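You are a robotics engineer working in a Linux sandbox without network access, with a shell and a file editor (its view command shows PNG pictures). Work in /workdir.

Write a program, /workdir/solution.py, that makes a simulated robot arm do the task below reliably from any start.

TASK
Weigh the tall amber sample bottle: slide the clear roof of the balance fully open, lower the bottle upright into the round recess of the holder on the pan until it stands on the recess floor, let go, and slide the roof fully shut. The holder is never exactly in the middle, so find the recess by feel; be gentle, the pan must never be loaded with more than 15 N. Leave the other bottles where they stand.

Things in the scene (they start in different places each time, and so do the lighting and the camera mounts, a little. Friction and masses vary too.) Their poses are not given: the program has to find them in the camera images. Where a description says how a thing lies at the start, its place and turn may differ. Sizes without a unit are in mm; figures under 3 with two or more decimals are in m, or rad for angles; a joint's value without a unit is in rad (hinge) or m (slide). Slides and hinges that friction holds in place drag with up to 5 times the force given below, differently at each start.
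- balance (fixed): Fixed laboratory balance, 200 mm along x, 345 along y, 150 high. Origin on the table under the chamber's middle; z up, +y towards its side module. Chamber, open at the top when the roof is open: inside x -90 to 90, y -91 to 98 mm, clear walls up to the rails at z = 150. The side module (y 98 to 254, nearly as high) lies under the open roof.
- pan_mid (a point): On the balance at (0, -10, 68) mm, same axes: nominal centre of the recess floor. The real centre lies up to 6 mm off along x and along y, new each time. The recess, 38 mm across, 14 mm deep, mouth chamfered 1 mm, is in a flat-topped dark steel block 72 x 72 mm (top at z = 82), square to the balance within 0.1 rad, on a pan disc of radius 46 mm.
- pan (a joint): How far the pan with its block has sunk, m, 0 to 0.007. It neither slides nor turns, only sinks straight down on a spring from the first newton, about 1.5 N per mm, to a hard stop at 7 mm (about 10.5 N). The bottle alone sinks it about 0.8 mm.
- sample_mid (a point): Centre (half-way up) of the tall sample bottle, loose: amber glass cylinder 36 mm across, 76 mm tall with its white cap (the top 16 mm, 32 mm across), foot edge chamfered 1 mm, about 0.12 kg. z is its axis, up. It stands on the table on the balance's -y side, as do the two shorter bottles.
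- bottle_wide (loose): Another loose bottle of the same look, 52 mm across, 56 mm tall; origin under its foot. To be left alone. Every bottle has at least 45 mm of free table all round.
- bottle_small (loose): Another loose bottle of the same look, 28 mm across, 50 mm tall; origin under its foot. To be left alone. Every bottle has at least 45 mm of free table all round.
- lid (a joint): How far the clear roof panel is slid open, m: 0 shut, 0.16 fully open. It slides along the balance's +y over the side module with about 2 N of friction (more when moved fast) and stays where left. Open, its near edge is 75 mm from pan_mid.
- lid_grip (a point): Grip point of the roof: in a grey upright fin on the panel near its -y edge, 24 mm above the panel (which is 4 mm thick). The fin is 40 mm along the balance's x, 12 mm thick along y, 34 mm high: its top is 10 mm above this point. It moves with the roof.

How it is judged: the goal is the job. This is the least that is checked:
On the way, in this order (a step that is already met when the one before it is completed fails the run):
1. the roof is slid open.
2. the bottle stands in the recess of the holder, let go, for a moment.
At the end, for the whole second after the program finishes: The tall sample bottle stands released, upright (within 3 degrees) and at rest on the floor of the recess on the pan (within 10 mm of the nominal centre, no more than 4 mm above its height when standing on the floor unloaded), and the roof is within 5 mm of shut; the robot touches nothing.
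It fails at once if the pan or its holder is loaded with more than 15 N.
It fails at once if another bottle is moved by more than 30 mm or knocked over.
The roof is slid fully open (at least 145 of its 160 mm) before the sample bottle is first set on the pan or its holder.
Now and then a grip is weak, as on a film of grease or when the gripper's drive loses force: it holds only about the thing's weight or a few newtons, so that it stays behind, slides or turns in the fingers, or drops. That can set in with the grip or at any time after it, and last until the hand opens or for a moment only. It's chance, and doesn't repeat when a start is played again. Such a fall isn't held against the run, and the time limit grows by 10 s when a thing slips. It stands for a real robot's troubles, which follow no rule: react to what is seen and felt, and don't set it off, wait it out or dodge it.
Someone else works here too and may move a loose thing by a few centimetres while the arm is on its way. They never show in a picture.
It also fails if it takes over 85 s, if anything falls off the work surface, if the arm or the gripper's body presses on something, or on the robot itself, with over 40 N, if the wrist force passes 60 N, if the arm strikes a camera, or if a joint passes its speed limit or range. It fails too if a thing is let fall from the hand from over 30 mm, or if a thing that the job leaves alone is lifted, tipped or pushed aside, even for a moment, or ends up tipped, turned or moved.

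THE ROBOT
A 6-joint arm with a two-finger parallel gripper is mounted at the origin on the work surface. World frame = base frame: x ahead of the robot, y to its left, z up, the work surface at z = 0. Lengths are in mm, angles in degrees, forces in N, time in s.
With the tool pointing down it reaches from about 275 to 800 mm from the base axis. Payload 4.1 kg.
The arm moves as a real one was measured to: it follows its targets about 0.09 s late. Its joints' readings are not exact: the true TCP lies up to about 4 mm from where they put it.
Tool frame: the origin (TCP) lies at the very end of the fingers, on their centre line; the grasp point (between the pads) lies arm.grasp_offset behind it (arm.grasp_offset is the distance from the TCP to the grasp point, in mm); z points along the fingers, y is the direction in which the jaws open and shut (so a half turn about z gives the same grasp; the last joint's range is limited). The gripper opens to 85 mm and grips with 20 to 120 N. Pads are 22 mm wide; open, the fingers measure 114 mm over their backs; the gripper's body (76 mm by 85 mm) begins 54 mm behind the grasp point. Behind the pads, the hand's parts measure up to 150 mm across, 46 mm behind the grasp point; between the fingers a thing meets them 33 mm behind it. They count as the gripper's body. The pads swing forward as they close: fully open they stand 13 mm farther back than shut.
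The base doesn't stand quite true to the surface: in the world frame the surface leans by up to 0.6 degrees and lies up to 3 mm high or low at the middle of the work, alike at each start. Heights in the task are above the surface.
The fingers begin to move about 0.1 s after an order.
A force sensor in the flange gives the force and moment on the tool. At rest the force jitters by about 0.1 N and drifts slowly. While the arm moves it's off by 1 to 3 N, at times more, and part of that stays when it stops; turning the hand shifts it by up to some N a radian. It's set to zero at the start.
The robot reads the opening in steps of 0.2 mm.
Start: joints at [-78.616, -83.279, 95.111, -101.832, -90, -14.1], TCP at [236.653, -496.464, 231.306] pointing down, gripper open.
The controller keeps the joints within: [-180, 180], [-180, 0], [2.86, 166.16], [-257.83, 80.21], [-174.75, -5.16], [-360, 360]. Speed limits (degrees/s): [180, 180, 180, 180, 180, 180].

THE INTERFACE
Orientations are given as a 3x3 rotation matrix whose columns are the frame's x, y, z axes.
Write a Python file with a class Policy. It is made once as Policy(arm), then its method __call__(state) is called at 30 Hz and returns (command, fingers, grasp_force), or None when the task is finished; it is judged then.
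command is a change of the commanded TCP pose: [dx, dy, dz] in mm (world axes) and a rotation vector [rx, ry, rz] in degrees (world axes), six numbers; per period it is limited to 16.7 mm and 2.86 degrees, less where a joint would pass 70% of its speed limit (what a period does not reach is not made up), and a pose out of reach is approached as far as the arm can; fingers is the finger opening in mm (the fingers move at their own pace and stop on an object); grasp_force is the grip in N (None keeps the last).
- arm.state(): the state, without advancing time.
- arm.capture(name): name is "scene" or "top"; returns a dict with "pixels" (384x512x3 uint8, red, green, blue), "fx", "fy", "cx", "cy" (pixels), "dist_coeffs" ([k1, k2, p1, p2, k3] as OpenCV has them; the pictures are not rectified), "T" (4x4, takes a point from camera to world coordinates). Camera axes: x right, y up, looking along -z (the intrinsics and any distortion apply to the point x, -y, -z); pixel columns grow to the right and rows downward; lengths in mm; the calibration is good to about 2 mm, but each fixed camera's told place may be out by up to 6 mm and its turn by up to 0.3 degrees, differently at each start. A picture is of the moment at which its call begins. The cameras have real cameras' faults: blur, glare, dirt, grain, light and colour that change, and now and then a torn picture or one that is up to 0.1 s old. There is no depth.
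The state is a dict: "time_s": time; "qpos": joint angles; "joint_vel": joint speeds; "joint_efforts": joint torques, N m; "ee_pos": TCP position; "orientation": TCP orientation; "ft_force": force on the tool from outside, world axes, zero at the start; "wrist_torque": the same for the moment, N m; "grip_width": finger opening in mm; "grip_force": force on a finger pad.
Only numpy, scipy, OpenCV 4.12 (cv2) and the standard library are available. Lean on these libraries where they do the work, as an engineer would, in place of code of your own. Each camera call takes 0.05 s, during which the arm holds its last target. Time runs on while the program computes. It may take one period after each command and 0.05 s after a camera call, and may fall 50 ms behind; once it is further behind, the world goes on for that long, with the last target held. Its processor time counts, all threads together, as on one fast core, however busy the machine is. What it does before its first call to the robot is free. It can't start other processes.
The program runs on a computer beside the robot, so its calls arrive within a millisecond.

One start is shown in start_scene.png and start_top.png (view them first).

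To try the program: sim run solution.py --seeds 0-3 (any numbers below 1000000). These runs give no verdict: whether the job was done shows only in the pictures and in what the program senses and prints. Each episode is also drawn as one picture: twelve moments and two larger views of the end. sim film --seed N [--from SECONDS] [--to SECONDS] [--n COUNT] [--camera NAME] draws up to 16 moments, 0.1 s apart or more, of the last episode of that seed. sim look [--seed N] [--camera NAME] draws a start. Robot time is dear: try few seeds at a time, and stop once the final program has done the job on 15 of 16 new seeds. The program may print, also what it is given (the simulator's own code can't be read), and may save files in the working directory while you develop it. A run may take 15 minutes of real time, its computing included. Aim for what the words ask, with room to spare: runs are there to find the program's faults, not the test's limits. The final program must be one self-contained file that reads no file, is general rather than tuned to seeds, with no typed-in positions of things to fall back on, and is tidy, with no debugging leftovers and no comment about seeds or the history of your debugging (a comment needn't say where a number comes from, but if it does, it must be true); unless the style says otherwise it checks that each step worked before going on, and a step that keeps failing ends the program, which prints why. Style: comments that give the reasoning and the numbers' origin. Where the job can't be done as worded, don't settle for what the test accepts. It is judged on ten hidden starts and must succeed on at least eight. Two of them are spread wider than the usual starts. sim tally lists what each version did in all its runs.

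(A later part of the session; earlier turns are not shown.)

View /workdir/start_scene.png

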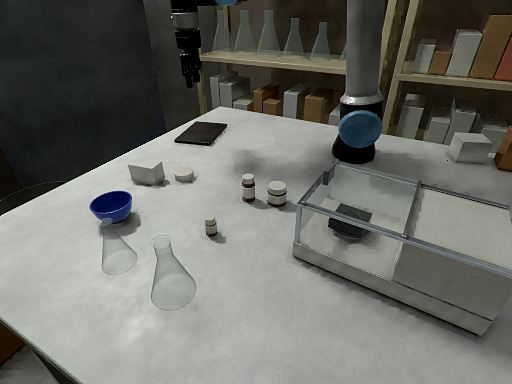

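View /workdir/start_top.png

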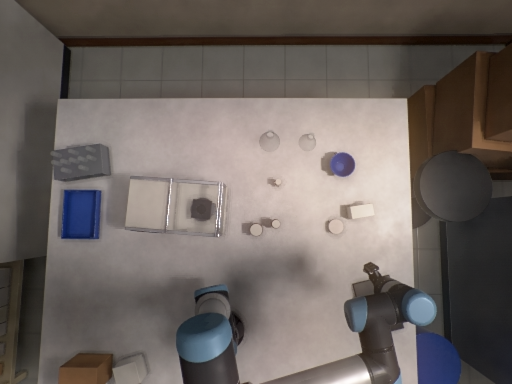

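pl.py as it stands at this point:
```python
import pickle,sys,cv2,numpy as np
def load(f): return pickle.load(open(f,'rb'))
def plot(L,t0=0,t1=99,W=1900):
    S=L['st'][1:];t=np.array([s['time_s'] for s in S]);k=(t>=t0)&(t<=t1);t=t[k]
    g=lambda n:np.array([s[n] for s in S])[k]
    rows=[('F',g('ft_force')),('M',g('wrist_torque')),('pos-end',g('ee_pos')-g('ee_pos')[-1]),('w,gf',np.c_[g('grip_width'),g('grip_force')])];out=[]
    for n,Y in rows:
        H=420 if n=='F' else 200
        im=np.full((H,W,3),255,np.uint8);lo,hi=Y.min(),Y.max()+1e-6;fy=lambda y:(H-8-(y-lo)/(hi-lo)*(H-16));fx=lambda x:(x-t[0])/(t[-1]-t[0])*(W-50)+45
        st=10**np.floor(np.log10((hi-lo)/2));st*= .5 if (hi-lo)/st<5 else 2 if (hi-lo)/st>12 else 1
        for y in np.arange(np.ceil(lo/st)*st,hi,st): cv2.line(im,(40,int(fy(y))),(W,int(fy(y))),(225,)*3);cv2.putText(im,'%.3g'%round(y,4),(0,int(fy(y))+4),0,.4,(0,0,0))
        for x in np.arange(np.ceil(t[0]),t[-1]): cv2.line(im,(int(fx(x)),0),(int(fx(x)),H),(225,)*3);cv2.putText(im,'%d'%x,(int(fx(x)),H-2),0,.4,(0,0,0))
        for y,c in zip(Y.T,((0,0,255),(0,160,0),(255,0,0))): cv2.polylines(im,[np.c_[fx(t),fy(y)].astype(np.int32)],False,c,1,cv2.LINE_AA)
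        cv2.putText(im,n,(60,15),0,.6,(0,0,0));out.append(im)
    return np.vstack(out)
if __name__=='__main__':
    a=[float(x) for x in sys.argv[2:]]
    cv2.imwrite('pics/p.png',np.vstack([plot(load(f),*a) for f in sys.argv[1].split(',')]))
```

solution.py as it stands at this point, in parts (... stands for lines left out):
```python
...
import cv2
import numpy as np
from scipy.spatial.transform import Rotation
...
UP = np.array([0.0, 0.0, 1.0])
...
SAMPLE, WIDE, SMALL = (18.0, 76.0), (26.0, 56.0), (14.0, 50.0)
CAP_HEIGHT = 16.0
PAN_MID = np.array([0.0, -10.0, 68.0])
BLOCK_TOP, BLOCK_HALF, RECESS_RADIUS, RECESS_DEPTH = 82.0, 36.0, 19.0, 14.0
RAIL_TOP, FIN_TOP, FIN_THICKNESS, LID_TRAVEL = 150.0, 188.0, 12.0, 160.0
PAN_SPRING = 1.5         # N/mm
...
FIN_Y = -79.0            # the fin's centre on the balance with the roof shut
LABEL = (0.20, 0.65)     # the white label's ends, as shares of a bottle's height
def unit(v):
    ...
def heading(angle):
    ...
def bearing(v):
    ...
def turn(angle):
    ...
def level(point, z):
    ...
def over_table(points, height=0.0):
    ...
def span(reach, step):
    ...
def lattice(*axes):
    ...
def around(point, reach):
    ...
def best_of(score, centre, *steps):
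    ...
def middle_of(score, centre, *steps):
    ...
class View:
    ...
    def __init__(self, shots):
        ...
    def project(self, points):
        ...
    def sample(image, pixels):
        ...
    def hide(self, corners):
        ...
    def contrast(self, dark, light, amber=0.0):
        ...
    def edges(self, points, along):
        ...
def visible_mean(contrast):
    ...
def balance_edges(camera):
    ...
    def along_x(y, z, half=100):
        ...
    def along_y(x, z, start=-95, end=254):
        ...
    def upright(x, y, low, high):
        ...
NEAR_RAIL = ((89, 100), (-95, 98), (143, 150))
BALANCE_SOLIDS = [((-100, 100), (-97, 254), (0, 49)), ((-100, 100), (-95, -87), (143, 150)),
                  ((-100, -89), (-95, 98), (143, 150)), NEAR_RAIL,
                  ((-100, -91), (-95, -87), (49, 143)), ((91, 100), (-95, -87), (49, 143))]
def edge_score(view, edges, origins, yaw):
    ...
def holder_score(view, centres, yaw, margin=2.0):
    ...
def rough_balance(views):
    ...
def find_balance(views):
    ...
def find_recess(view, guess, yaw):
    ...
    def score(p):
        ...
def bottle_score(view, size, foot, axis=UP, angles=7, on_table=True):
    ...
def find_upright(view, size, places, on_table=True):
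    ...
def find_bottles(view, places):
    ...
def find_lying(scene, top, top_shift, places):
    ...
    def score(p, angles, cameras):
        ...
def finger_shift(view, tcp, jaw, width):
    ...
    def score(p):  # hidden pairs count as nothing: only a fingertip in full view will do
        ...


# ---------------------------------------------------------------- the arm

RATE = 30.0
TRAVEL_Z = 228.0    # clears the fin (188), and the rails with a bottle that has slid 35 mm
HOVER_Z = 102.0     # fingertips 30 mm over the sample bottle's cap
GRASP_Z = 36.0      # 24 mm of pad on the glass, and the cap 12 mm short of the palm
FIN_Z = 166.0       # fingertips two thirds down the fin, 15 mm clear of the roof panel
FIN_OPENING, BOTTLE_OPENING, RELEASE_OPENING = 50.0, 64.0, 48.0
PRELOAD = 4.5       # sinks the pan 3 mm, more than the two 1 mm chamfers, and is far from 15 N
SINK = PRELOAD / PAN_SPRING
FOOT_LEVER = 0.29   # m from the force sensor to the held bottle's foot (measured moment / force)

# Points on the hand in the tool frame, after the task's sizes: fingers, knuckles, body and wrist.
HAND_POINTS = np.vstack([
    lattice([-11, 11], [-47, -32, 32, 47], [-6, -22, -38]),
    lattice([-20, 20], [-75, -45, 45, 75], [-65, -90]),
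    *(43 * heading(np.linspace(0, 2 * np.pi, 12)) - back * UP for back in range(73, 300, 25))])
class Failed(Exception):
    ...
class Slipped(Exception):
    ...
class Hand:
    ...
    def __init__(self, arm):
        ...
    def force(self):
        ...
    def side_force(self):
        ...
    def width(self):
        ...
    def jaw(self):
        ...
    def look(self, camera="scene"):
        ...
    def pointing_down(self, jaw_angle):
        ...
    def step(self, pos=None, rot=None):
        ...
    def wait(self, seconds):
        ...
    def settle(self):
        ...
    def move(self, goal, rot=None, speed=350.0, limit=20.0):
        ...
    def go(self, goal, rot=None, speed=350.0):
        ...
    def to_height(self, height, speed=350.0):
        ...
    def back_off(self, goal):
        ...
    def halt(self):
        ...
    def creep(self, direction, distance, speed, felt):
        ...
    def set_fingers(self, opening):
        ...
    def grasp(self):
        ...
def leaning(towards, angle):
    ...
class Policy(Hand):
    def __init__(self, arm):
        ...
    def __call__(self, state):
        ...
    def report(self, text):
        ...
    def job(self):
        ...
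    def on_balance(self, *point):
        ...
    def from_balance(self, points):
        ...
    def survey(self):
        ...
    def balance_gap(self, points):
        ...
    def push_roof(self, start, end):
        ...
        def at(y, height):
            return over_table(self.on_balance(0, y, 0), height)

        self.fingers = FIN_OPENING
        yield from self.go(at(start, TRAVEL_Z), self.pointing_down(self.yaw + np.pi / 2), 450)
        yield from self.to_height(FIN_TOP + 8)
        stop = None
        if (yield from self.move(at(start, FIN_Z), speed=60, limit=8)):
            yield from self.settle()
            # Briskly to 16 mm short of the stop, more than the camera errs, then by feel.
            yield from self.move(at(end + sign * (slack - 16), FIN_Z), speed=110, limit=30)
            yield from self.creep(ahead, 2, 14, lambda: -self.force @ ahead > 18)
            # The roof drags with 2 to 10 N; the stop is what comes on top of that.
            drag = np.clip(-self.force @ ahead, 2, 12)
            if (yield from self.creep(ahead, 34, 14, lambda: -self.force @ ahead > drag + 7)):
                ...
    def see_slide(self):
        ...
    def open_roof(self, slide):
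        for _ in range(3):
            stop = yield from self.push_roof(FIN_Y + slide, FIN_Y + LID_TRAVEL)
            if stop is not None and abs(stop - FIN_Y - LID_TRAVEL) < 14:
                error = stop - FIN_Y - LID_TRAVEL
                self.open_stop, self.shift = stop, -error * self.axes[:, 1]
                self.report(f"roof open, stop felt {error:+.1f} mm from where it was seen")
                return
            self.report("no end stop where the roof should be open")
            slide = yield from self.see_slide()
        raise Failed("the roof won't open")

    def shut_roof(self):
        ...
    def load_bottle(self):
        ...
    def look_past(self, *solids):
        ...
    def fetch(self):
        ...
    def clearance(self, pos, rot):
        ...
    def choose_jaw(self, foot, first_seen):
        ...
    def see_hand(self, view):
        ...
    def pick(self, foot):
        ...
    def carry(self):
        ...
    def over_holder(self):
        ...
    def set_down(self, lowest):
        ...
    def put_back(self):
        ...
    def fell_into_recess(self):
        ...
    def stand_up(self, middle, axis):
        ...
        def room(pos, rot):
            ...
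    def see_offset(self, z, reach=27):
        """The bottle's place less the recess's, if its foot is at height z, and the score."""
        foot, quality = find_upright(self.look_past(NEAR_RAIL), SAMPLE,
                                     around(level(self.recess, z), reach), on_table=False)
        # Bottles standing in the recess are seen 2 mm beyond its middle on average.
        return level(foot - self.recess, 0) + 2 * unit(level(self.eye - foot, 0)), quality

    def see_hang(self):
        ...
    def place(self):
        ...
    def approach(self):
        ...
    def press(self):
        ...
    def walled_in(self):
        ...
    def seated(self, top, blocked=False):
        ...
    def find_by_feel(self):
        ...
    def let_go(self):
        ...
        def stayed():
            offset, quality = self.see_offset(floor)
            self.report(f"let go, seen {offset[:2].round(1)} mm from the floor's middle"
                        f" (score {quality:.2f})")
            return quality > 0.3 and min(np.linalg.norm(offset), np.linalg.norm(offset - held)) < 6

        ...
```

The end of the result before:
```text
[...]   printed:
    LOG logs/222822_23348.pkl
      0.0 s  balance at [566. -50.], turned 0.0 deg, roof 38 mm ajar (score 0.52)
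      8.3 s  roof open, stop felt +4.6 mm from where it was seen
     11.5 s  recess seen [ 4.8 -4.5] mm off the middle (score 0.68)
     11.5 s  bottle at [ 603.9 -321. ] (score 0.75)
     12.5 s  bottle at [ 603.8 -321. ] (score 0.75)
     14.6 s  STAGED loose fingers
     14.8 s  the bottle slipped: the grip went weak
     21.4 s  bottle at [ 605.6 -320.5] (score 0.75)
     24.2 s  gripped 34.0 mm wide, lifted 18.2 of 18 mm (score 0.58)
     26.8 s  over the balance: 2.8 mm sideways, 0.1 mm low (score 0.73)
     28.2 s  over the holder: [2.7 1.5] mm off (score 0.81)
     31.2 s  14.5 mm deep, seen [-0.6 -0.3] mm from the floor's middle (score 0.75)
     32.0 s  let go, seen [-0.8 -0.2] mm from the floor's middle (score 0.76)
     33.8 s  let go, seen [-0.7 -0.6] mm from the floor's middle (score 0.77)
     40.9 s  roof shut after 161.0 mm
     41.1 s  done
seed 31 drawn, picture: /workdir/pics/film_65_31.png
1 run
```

```bash
cd /workdir; cat > t10.py <<'E'
from pl import *
import glob
for f in sorted(glob.glob('logs/222[2-8]*')):
    S=load(f)['st'];p=np.array([s['ee_pos'] for s in S]);w=np.array([s['grip_width'] for s in S])
    rel=[i for i in range(1,len(S)) if w[i]>36>=w[i-1] and 90<p[i,2]<110]
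    if not rel: continue
    i=rel[-1];j=max(k for k in range(i) if p[k,2]>p[i,2]+19);print(f[5:],(p[j]-p[i])[:2].round(1))
E
python3 t10.py
```

```text
222268_11951.pkl [-0.6 -0.5]
222268_11952.pkl [-2.1  0.3]
222268_11955.pkl [-0.9 -0.1]
222314_19097.pkl [-2.9 -1.1]
222389_21661.pkl [-2.9  0.1]
222389_21662.pkl [-1.9 -0.8]
222389_21663.pkl [-0.5 -0.1]
222822_23348.pkl [-0.9 -0.3]
```

```bash
cd /workdir; python3 - <<'E'
s=open('solution.py').read()
def rep(a,b):
    global s
    assert s.count(a)==1,a
    s=s.replace(a,b)
rep('''        # Bottles standing in the recess are seen 2 mm beyond its middle on average.
        return level(foot - self.recess, 0) + 2 * unit(level(self.eye - foot, 0)), quality''','''        # Down on the holder, bottles are seen 2 mm farther from the camera than they are felt.
        bias = 2 * unit(level(foot - self.eye, 0)) if z < self.recess[2] else 0
        return level(foot - self.recess, 0) - bias, quality''')
rep('''            return quality > 0.3 and min(np.linalg.norm(offset), np.linalg.norm(offset - held)) < 6
''','''            # A bottle that hasn't stirred may be further off: the recess's place is seen too.
            return quality > 0.3 and np.linalg.norm(offset) < (
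                11 if np.linalg.norm(offset - held) < 5 else 6)
''')
rep("FIN_Z = 166.0       # fingertips two thirds down the fin, 15 mm clear of the roof panel","FIN_Z = 164.0       # the half-open fingertips 19 mm down the fin, 15 mm clear of the roof panel")
rep("FIN_OPENING, BOTTLE_OPENING, RELEASE_OPENING = 50.0, 64.0, 48.0","""FIN_OPENING = 60.0      # 24 mm to spare either side of the fin
BOTTLE_OPENING = 64.0   # 14 mm either side of the bottle, and 16 mm inside its 45 mm of free table
RELEASE_OPENING = 48.0  # keeps the knuckles narrow in the chamber""")
rep("# Briskly to 16 mm short of the stop, more than the camera errs, then by feel.","# Briskly to 18 mm short of the stop (the camera errs by up to 10), then by feel.")
rep("(slack - 16)","(slack - 18)")
rep("self.creep(ahead, 34, 14,","self.creep(ahead, 36, 14,")
rep("abs(stop - FIN_Y - LID_TRAVEL) < 14","abs(stop - FIN_Y - LID_TRAVEL) < 16")
rep("GRASP_Z = 36.0      # 24 mm of pad on the glass, and the cap 12 mm short of the palm","GRASP_Z = 36.0      # some 23 mm of pad on the glass, and the cap 12 mm short of the palm")
open('solution.py','w').write(s)
E
awk 'length>100' solution.py; python3 -m pyflakes solution.py 2>/dev/null; sim run solution.py --seeds 100-107 > r1.txt; grep -v "hand seen\|drawn\|printed" r1.txt
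```

```text
seed 100: ran (34.65 s, 0.82 s of it while the program computed)
  peaks (forces smoothed over 0.04 s; joint_speed as a share of its limit): {'wrist_N': 17.39, 'joint_speed': 0.51}
      0.0 s  balance at [487. 219.], turned -13.2 deg, roof 25 mm ajar (score 0.43)
      8.9 s  roof open, stop felt -1.7 mm from where it was seen
     12.7 s  recess seen [5.4 1.1] mm off the middle (score 0.68)
     12.7 s  bottle at [ 675.3 -204.1] (score 0.75)
     15.8 s  gripped 34.0 mm wide, lifted 18.2 of 18 mm (score 0.62)
     18.8 s  over the balance: 8.2 mm sideways, -0.1 mm low (score 0.64)
     20.3 s  over the holder: [-0.8  0.7] mm off (score 0.69)
     23.2 s  13.4 mm deep, seen [ 0.3 -0.6] mm from the floor's middle (score 0.48)
     24.0 s  let go, seen [ 1.5 -1.5] mm from the floor's middle (score 0.55)
     25.8 s  let go, seen [ 0.5 -1.8] mm from the floor's middle (score 0.52)
     33.1 s  roof shut after 161.2 mm
     33.4 s  done
seed 101: ran (33.56 s, 0.59 s of it while the program computed)
  peaks (forces smoothed over 0.04 s; joint_speed as a share of its limit): {'wrist_N': 17.69, 'joint_speed': 0.56}
      0.0 s  balance at [589.  -7.], turned 2.6 deg, roof 40 mm ajar (score 0.49)
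      8.2 s  roof open, stop felt -2.5 mm from where it was seen
     11.3 s  recess seen [-0.5  4.8] mm off the middle (score 0.97)
     11.3 s  bottle at [ 530.2 -250.2] (score 0.81)
     14.2 s  gripped 34.0 mm wide, lifted 17.4 of 18 mm (score 0.46)
     17.3 s  over the balance: 1.5 mm sideways, 2.4 mm low (score 0.77)
     18.7 s  over the holder: [3.6 1.2] mm off (score 0.77)
     22.0 s  13.4 mm deep, seen [-1.2 -0.5] mm from the floor's middle (score 0.73)
     22.8 s  let go, seen [-0.5 -0.9] mm from the floor's middle (score 0.78)
     24.6 s  let go, seen [-0.3 -0.4] mm from the floor's middle (score 0.79)
     32.1 s  roof shut after 161.2 mm
     32.3 s  done
seed 102: ran (45.22 s, 1.05 s of it while the program computed)
  peaks (forces smoothed over 0.04 s; joint_speed as a share of its limit): {'wrist_N': 23.43, 'joint_speed': 0.63}; upsets: ['sample was moved 26 mm at 1.5 s']
      0.0 s  balance at [459.  -4.], turned -4.8 deg, roof 38 mm ajar (score 0.50)
      8.5 s  roof open, stop felt +4.1 mm from where it was seen
     11.7 s  recess seen [4.1 2. ] mm off the middle (score 0.74)
     11.7 s  bottle at [ 341.7 -272.2] (score 0.80)
     14.2 s  the bottle slipped: the grip went weak
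     20.8 s  bottle at [ 340.4 -272.9] (score 0.81)
     23.6 s  gripped 34.0 mm wide, lifted 17.0 of 18 mm (score 0.43)
     26.6 s  over the balance: -0.9 mm sideways, -1.6 mm low (score 0.78)
     28.0 s  over the holder: [-2.3  0.7] mm off (score 0.82)
     30.1 s  0.5 mm deep, seen [-20.8  -3.3] mm from the floor's middle (score 0.68)
     30.1 s  on the block, [-1.8  1.4] mm from the recess
     33.7 s  13.7 mm deep, seen [-3.   0.7] mm from the floor's middle (score 0.58)
     34.5 s  let go, seen [-1.6 -0.8] mm from the floor's middle (score 0.66)
     36.3 s  let go, seen [-1.6 -0.9] mm from the floor's middle (score 0.68)
     43.7 s  roof shut after 161.3 mm
     43.9 s  done
seed 103: ran (34.56 s, 0.82 s of it while the program computed)
  peaks (forces smoothed over 0.04 s; joint_speed as a share of its limit): {'wrist_N': 15.0, 'joint_speed': 0.6}; upsets: ['sample was moved 18 mm at 2.3 s']
      0.0 s  balance at [596.  97.], turned 10.6 deg, roof 25 mm ajar (score 0.43)
      9.4 s  roof open, stop felt +4.1 mm from where it was seen
     12.9 s  recess seen [ 4.1 -5.4] mm off the middle (score 0.71)
     12.9 s  bottle at [453.3 -77.8] (score 0.77)
     15.9 s  gripped 34.0 mm wide, lifted 16.7 of 18 mm (score 0.47)
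     18.4 s  over the balance: -0.3 mm sideways, 4.7 mm low (score 0.68)
     19.7 s  over the holder: [4.8 0.5] mm off (score 0.67)
     23.1 s  13.8 mm deep, seen [0.  0.1] mm from the floor's middle (score 0.71)
     23.9 s  let go, seen [-0.9 -0.5] mm from the floor's middle (score 0.78)
     25.7 s  let go, seen [-0.4  0.2] mm from the floor's middle (score 0.76)
     33.1 s  roof shut after 161.1 mm
     33.3 s  done
seed 104: ran (34.55 s, 0.88 s of it while the program computed)
  peaks (forces smoothed over 0.04 s; joint_speed as a share of its limit): {'wrist_N': 18.7, 'joint_speed': 0.62}
      0.0 s  balance at [565.  69.], turned -10.6 deg, roof 22 mm ajar (score 0.50)
      8.7 s  roof open, stop felt -2.7 mm from where it was seen
     12.4 s  recess seen [0.5 2.5] mm off the middle (score 0.90)
     12.4 s  bottle at [ 485.7 -346.2] (score 0.77)
     15.4 s  gripped 34.0 mm wide, lifted 18.7 of 18 mm (score 0.56)
     18.4 s  over the balance: 1.8 mm sideways, 2.8 mm low (score 0.77)
     19.8 s  over the holder: [5.2 0.5] mm off (score 0.80)
     23.1 s  14.4 mm deep, seen [-0.5  0.4] mm from the floor's middle (score 0.72)
     23.9 s  let go, seen [-0.2 -0.3] mm from the floor's middle (score 0.76)
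     25.7 s  let go, seen [-0.5 -0.6] mm from the floor's middle (score 0.77)
     33.0 s  roof shut after 161.3 mm
     33.2 s  done
seed 105: ran (35.7 s, 0.72 s of it while the program computed)
  peaks (forces smoothed over 0.04 s; joint_speed as a share of its limit): {'wrist_N': 19.72, 'joint_speed': 0.53}; upsets: ['sample was moved 29 mm at 11.5 s']
      0.0 s  balance at [481.  78.], turned 0.6 deg, roof 25 mm ajar (score 0.45)
      9.0 s  roof open, stop felt +5.6 mm from where it was seen
     12.3 s  recess seen [ 3.1 -1. ] mm off the middle (score 0.96)
     12.3 s  bottle at [ 473.4 -236.4] (score 0.76)
     13.5 s  bottle at [ 473.4 -236.4] (score 0.76)
     16.3 s  gripped 34.0 mm wide, lifted 17.6 of 18 mm (score 0.62)
     19.4 s  over the balance: 3.4 mm sideways, 1.0 mm low (score 0.66)
     20.9 s  over the holder: [3.  0.2] mm off (score 0.68)
     24.2 s  13.7 mm deep, seen [1.  0.4] mm from the floor's middle (score 0.62)
     25.0 s  let go, seen [-1.2  0.1] mm from the floor's middle (score 0.70)
     26.8 s  let go, seen [-1.6  0.3] mm from the floor's middle (score 0.73)
     34.2 s  roof shut after 161.4 mm
     34.4 s  done
seed 106: ran (42.48 s, 1.02 s of it while the program computed)
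  peaks (forces smoothed over 0.04 s; joint_speed as a share of its limit): {'wrist_N': 20.8, 'joint_speed': 0.55}
      0.0 s  balance at [682. -37.], turned -0.2 deg, roof 12 mm ajar (score 0.46)
      9.3 s  roof open, stop felt +6.1 mm from where it was seen
     12.8 s  recess seen [ 7.6 -2.3] mm off the middle (score 0.99)
     12.8 s  bottle at [ 625.6 -192.1] (score 0.49)
     15.2 s  the bottle slipped: the grip went weak
     18.4 s  scores: standing 0.46, lying 0.23
     21.4 s  bottle at [ 625.5 -192.2] (score 0.49)
     24.2 s  gripped 34.0 mm wide, lifted 16.4 of 18 mm (score 0.38)
     26.5 s  over the balance: 1.6 mm sideways, 0.8 mm low (score 0.78)
     27.9 s  over the holder: [1.5 0.5] mm off (score 0.81)
     30.9 s  13.6 mm deep, seen [ 0.8 -0.1] mm from the floor's middle (score 0.82)
     31.7 s  let go, seen [0.5 0.5] mm from the floor's middle (score 0.84)
     33.5 s  let go, seen [0.7 0.3] mm from the floor's middle (score 0.83)
     41.0 s  roof shut after 161.3 mm
     41.2 s  done
seed 107: ran (34.69 s, 0.82 s of it while the program computed)
  peaks (forces smoothed over 0.04 s; joint_speed as a share of its limit): {'wrist_N': 14.58, 'joint_speed': 0.52}
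      0.0 s  balance at [571.  81.], turned 6.8 deg, roof 5 mm ajar (score 0.47)
      9.3 s  roof open, stop felt +3.2 mm from where it was seen
     12.7 s  recess seen [ 0.6 -4.2] mm off the middle (score 0.70)
     12.7 s  bottle at [ 513.3 -260. ] (score 0.75)
     15.7 s  gripped 34.0 mm wide, lifted 17.4 of 18 mm (score 0.50)
     18.6 s  over the balance: 0.9 mm sideways, 1.5 mm low (score 0.60)
     20.0 s  over the holder: [4.5 0.2] mm off (score 0.67)
     23.2 s  14.5 mm deep, seen [-0.4  0.7] mm from the floor's middle (score 0.63)
     24.0 s  let go, seen [-0.4  0.5] mm from the floor's middle (score 0.74)
     25.8 s  let go, seen [ 0.2 -0.7] mm from the floor's middle (score 0.76)
     33.2 s  roof shut after 161.2 mm
     33.4 s  done
8 run
```

```bash
cd /workdir; grep "hand seen" r1.txt; sim run solution.py --seeds 108-115 > r2.txt; grep -v "drawn\|printed\|recess seen\|let go" r2.txt; python3 - <<'E'
import re,cv2,numpy as np
F=re.findall(r'picture: (\S+)',open('/workdir/r1.txt').read()+open('/workdir/r2.txt').read());out=[]
for f in F:
    im=cv2.imread(f)[675+110:,600+120:].copy();cv2.putText(im,f[-7:-4],(5,25),0,.8,(0,255,255),2);out.append(im)
cv2.imwrite('/workdir/pics/a.png',np.vstack([np.hstack(out[i:i+4]) for i in range(0,16,4)]))
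E
```

View /workdir/pics/a.png

```text
     12.7 s  hand seen [-5.  -5.6] mm off (score 0.73)
     11.3 s  hand seen [-0.7 -1. ] mm off (score 0.83)
     11.7 s  hand seen [-4.1 -2.8] mm off (score 0.81)
     20.8 s  hand seen [-4.7 -2.9] mm off (score 0.81)
     12.9 s  hand seen [-3.4 -6.2] mm off (score 0.80)
     12.4 s  hand seen [-4.3 -0.2] mm off (score 0.81)
     12.3 s  hand seen [-10.3  -9. ] mm off (score 0.76)
     13.5 s  hand seen [-9.6 -9.5] mm off (score 0.75)
     12.8 s  hand seen [-5.7 -7.3] mm off (score 0.83)
     21.4 s  hand seen [-5.6 -7.7] mm off (score 0.82)
     12.7 s  hand seen [ 1.3 -4.3] mm off (score 0.73)
seed 108: ran (36.33 s, 0.86 s of it while the program computed)
  peaks (forces smoothed over 0.04 s; joint_speed as a share of its limit): {'wrist_N': 15.33, 'joint_speed': 0.54}; upsets: ['sample was moved 27 mm at 1.4 s']
      0.0 s  balance at [474. 119.], turned -4.0 deg, roof 18 mm ajar (score 0.44)
      9.0 s  roof open, stop felt +1.4 mm from where it was seen
     13.0 s  hand seen [ 11.5 -16.3] mm off (score 0.53)
     13.0 s  bottle at [ 313.5 -387.5] (score 0.85)
     16.0 s  gripped 34.0 mm wide, lifted 18.9 of 18 mm (score 0.71)
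     19.4 s  over the balance: 6.9 mm sideways, -1.7 mm low (score 0.82)
     20.9 s  over the holder: [-2.1 -0.7] mm off (score 0.79)
     23.1 s  1.3 mm deep, seen [-18.2  -1.2] mm from the floor's middle (score 0.75)
     23.1 s  on the block, [1.6 0.4] mm from the recess
     24.8 s  13.6 mm deep, seen [-0.9  0.7] mm from the floor's middle (score 0.67)
     34.8 s  roof shut after 161.3 mm
     35.0 s  done
seed 109: ran (33.85 s, 0.88 s of it while the program computed)
  peaks (forces smoothed over 0.04 s; joint_speed as a share of its limit): {'wrist_N': 15.8, 'joint_speed': 0.53}
      0.0 s  balance at [503.  62.], turned -4.0 deg, roof 20 mm ajar (score 0.47)
      8.3 s  roof open, stop felt -7.0 mm from where it was seen
     12.0 s  hand seen [-0.9  7.7] mm off (score 0.81)
     12.0 s  bottle at [ 527.2 -359.7] (score 0.79)
     14.9 s  gripped 34.0 mm wide, lifted 18.6 of 18 mm (score 0.65)
     17.8 s  over the balance: -1.2 mm sideways, 2.1 mm low (score 0.81)
     19.2 s  over the holder: [2.9 1.5] mm off (score 0.83)
     22.4 s  14.2 mm deep, seen [-1.   0.7] mm from the floor's middle (score 0.73)
     32.4 s  roof shut after 161.2 mm
     32.5 s  done
seed 110: ran (34.28 s, 0.78 s of it while the program computed)
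  peaks (forces smoothed over 0.04 s; joint_speed as a share of its limit): {'wrist_N': 21.09, 'joint_speed': 0.55}
      0.0 s  balance at [699.  28.], turned -0.6 deg, roof 2 mm ajar (score 0.39)
      9.1 s  roof open, stop felt -3.3 mm from where it was seen
     12.2 s  hand seen [4.3 4.5] mm off (score 0.76)
     12.2 s  bottle at [ 551.3 -183.7] (score 0.64)
     15.2 s  gripped 34.0 mm wide, lifted 17.1 of 18 mm (score 0.59)
     18.3 s  over the balance: -4.4 mm sideways, -1.2 mm low (score 0.71)
     19.8 s  over the holder: [-2.7 -1. ] mm off (score 0.79)
     22.7 s  13.7 mm deep, seen [-0.2  0.6] mm from the floor's middle (score 0.79)
     32.8 s  roof shut after 161.3 mm
     33.0 s  done
seed 111: ran (34.63 s, 0.83 s of it while the program computed)
  peaks (forces smoothed over 0.04 s; joint_speed as a share of its limit): {'wrist_N': 18.24, 'joint_speed': 0.34}
      0.0 s  balance at [462. 146.], turned 4.6 deg, roof 8 mm ajar (score 0.45)
      8.9 s  roof open, stop felt -3.3 mm from where it was seen
     12.6 s  hand seen [-5.5  0.1] mm off (score 0.84)
     12.6 s  bottle at [ 406.1 -180.7] (score 0.81)
     15.7 s  gripped 34.0 mm wide, lifted 18.0 of 18 mm (score 0.62)
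     18.4 s  over the balance: -1.4 mm sideways, 0.3 mm low (score 0.69)
     19.8 s  over the holder: [2.1 0.5] mm off (score 0.69)
     23.1 s  15.8 mm deep, seen [-3.1 -0. ] mm from the floor's middle (score 0.54)
     33.1 s  roof shut after 161.3 mm
     33.3 s  done
seed 112: ran (35.3 s, 0.6 s of it while the program computed)
  peaks (forces smoothed over 0.04 s; joint_speed as a share of its limit): {'wrist_N': 23.37, 'joint_speed': 0.51}
      0.0 s  balance at [480. 177.], turned -14.6 deg, roof 10 mm ajar (score 0.41)
      9.1 s  roof open, stop felt +1.3 mm from where it was seen
     13.0 s  hand seen [-1.7 -6.9] mm off (score 0.76)
     13.0 s  bottle at [ 560.9 -337.8] (score 0.74)
     16.1 s  gripped 34.0 mm wide, lifted 17.5 of 18 mm (score 0.65)
     19.3 s  over the balance: 6.1 mm sideways, 1.9 mm low (score 0.72)
     20.7 s  over the holder: [ 3.8 -2.5] mm off (score 0.75)
     23.8 s  13.8 mm deep, seen [-2.   1.3] mm from the floor's middle (score 0.58)
     33.8 s  roof shut after 161.3 mm
     34.0 s  done
seed 113: ran (34.89 s, 1.12 s of it while the program computed)
  peaks (forces smoothed over 0.04 s; joint_speed as a share of its limit): {'wrist_N': 15.98, 'joint_speed': 0.51}
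      0.0 s  balance at [544.  93.], turned 4.0 deg, roof 0 mm ajar (score 0.47)
      9.3 s  roof open, stop felt -0.8 mm from where it was seen
     12.6 s  hand seen [-9.8 -1.6] mm off (score 0.80)
     12.6 s  bottle at [ 370.2 -194.1] (score 0.74)
     15.8 s  gripped 34.0 mm wide, lifted 17.8 of 18 mm (score 0.60)
     18.9 s  over the balance: 0.2 mm sideways, 1.5 mm low (score 0.64)
     20.3 s  over the holder: [3.9 0.4] mm off (score 0.75)
     23.4 s  14.2 mm deep, seen [ 3.1 -0.3] mm from the floor's middle (score 0.58)
     33.4 s  roof shut after 161.2 mm
     33.6 s  done
seed 114: ran (33.7 s, 1.0 s of it while the program computed)
  peaks (forces smoothed over 0.04 s; joint_speed as a share of its limit): {'wrist_N': 19.95, 'joint_speed': 0.67}
      0.0 s  balance at [476.  82.], turned 6.6 deg, roof 28 mm ajar (score 0.48)
      8.3 s  roof open, stop felt -10.2 mm from where it was seen
     11.8 s  hand seen [-8.2 -1.5] mm off (score 0.81)
     11.8 s  bottle at [ 318.3 -286.9] (score 0.77)
     14.9 s  gripped 34.2 mm wide, lifted 19.4 of 18 mm (score 0.59)
     17.8 s  over the balance: 2.9 mm sideways, -0.7 mm low (score 0.54)
     19.2 s  over the holder: [0.9 0.7] mm off (score 0.58)
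     22.2 s  14.4 mm deep, seen [-0.   1.4] mm from the floor's middle (score 0.44)
     32.2 s  roof shut after 161.3 mm
     32.4 s  done
seed 115: ran (43.85 s, 1.42 s of it while the program computed)
  peaks (forces smoothed over 0.04 s; joint_speed as a share of its limit): {'wrist_N': 20.64, 'joint_speed': 0.53}
      0.0 s  balance at [488.  58.], turned 8.8 deg, roof 8 mm ajar (score 0.44)
      9.3 s  roof open, stop felt +4.3 mm from where it was seen
     12.7 s  hand seen [ -6.3 -12.2] mm off (score 0.72)
     12.7 s  bottle at [ 493.8 -270.5] (score 0.55)
     15.3 s  the bottle slipped: the grip went weak
     21.9 s  hand seen [ -5.3 -10.4] mm off (score 0.71)
     21.9 s  bottle at [ 494.5 -268.3] (score 0.79)
     24.7 s  gripped 34.0 mm wide, lifted 16.6 of 18 mm (score 0.61)
     27.8 s  over the balance: 3.2 mm sideways, 1.3 mm low (score 0.66)
     29.2 s  over the holder: [ 3.8 -0.2] mm off (score 0.70)
     32.3 s  13.7 mm deep, seen [0.9 0.2] mm from the floor's middle (score 0.61)
     42.4 s  roof shut after 161.3 mm
     42.5 s  done
8 run
```

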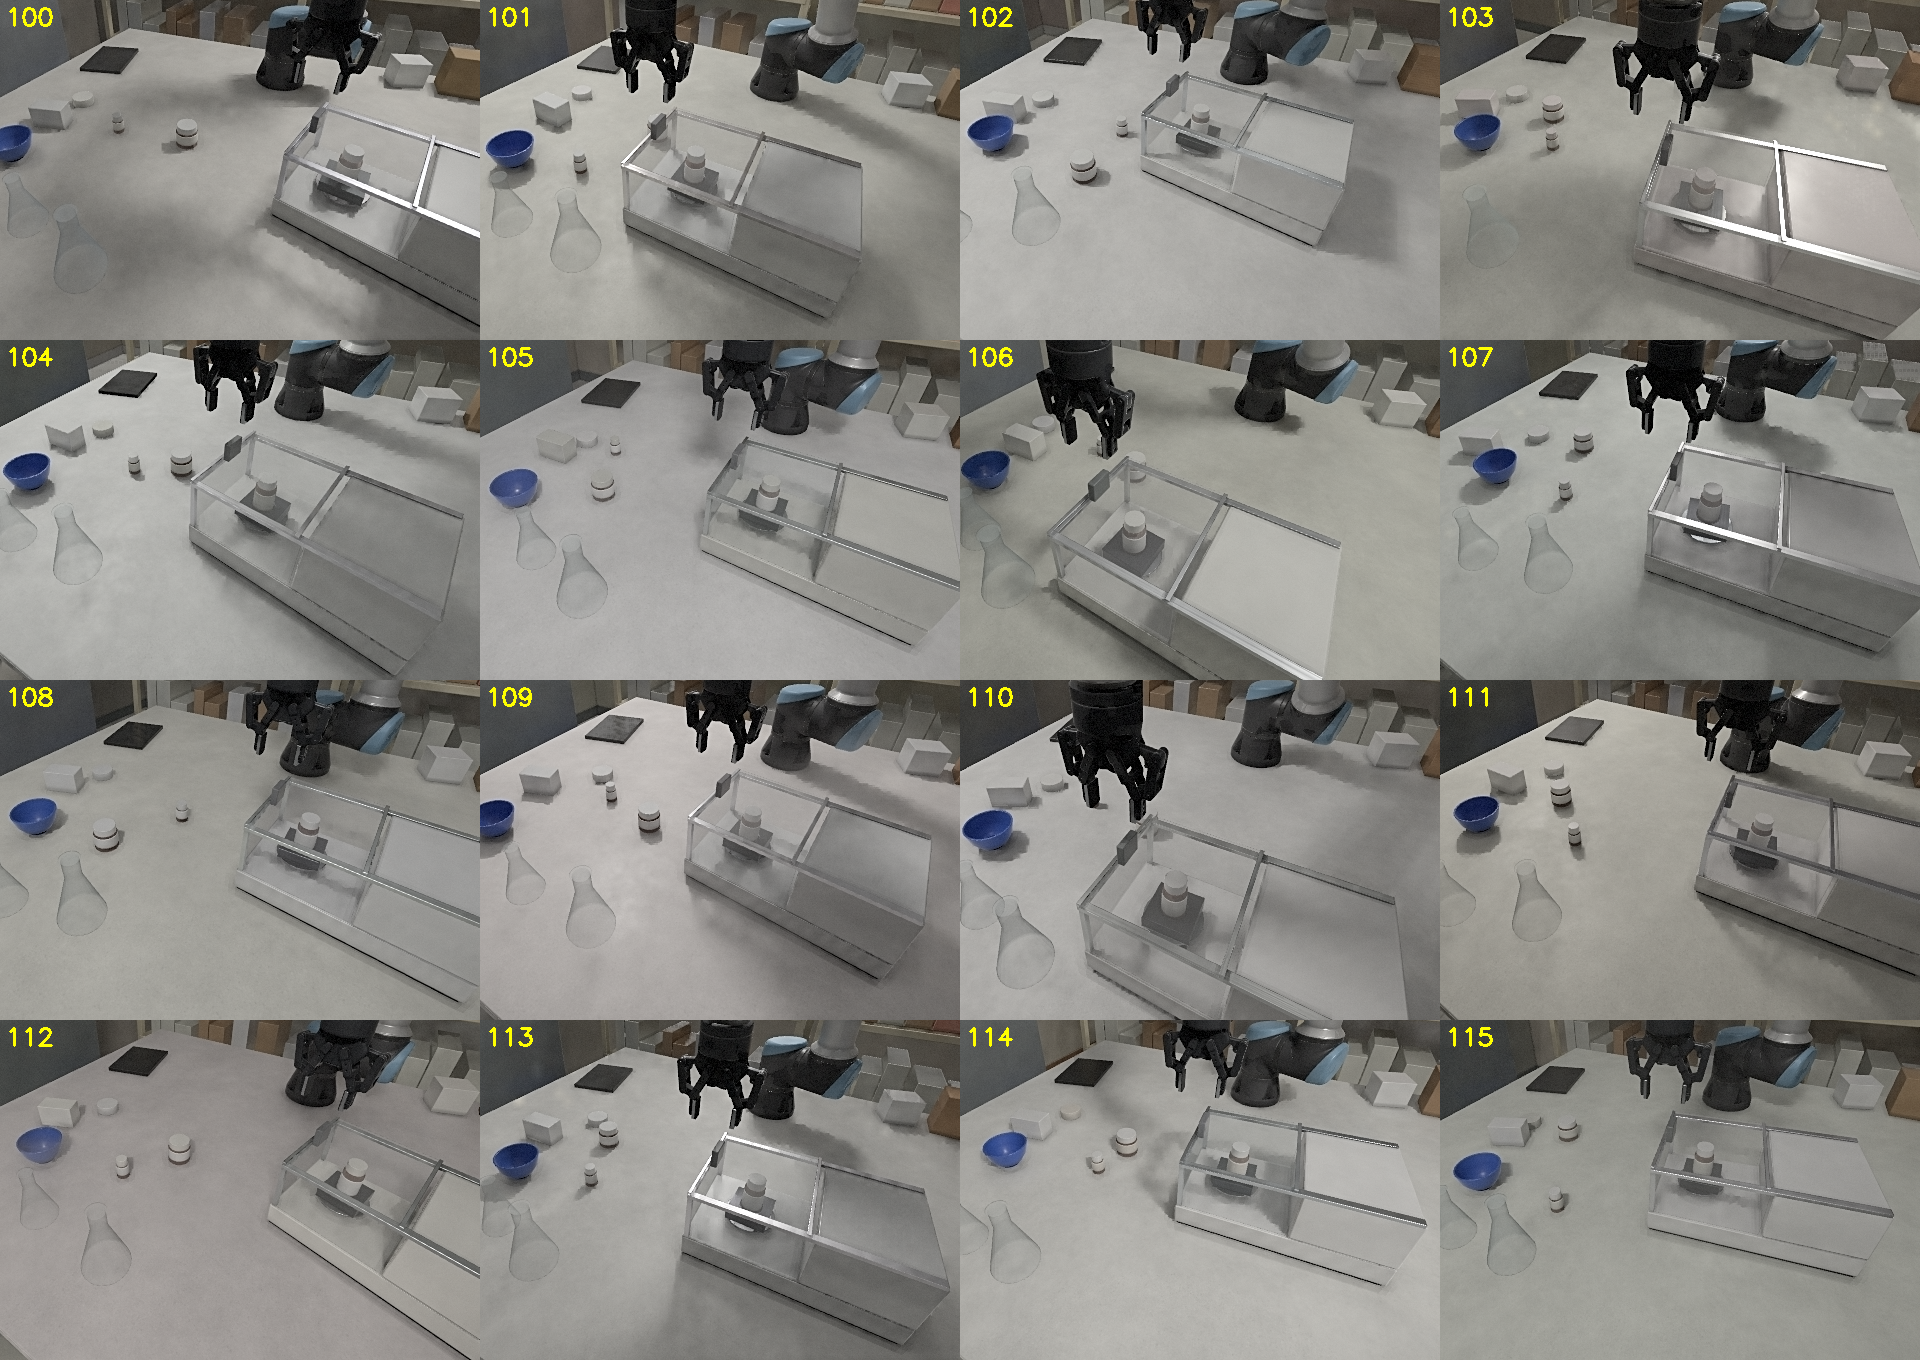

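```bash
cd /workdir; sim tally; python3 - <<'E'
from pl import *
import glob
r=[]
for f in sorted(glob.glob('logs/222[2-8]*')):
    S=load(f)['st'];p=np.array([s['ee_pos'] for s in S]);w=np.array([s['grip_width'] for s in S]);F=np.array([s['ft_force'] for s in S])
    rel=[i for i in range(1,len(S)) if w[i]>36>=w[i-1] and 90<p[i,2]<140]
    if rel:
        i=rel[-1];j=max(k for k in range(i) if p[k,2]>p[i,2]+24);r.append(np.linalg.norm(F[j:i]-F[j-6:j].mean(0),axis=1).max())
print(len(r),np.round(r,1))
E
grep -c "moved" r1.txt r2.txt; grep -n "seed\|open(\|import" solution.py; mkdir -p dev; mv b.py cap.py dev.py f.py g.py im.py m_*.py mot.py pl.py t[0-9]*.py try.py v.py vis.py *.pkl *.txt data logs dev/; rm -rf __pycache__; ls
```

```text
versions 1-1: 2 runs
version 2, cap.py: 34 runs, on seeds 2-35; peak wrist force 0 N, highest fall 0 mm, largest shift of a thing to be left alone 0 mm
version 3, try.py: 2 runs, on seeds 2-3; peak wrist force 27 N, highest fall 0 mm, largest shift of a thing to be left alone 0 mm
version 4, try.py: 4 runs, on seeds 0-3; peak wrist force 21 N, highest fall 0 mm, largest shift of a thing to be left alone 0 mm
version 5, try.py: 8 runs, on seeds 4-11; peak wrist force 24 N, highest fall 0 mm, largest shift of a thing to be left alone 0 mm
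version 6, try.py: 4 runs, on seeds 16-18,26; peak wrist force 23 N, highest fall 0 mm, largest shift of a thing to be left alone 0 mm
version 7, try.py: 3 runs, on seeds 19-21; peak wrist force 19 N, highest fall 6 mm, largest shift of a thing to be left alone 0 mm
version 8, try.py: 2 runs, on seeds 22-23; peak wrist force 16 N, highest fall 0 mm, largest shift of a thing to be left alone 0 mm
version 9, try.py: 2 runs, on seeds 24-25; peak wrist force 18 N, highest fall 4 mm, largest shift of a thing to be left alone 0 mm
version 10, try.py: 1 runs, on seeds 27; peak wrist force 18 N, highest fall 0 mm, largest shift of a thing to be left alone 0 mm
version 11, try.py: 2 runs, on seeds 28-29; peak wrist force 14 N, highest fall 8 mm, largest shift of a thing to be left alone 0 mm
version 12, try.py: 1 runs, on seeds 31; peak wrist force 25 N, highest fall 0 mm, largest shift of a thing to be left alone 0 mm
version 13, solution.py as it stands: 16 runs, on seeds 100-115; peak wrist force 23 N, highest fall 0 mm, largest shift of a thing to be left alone 0 mm
15 [4.7 5.4 4.2 4.5 5.4 5.1 4.6 5.3 4.8 4.2 5.1 4.4 5.2 5.4 5.4]
r1.txt:3
r2.txt:1
8:import cv2
9:import numpy as np
10:from scipy.spatial.transform import Rotation
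dev
pics
solution.py
start_scene.png
start_top.png
```

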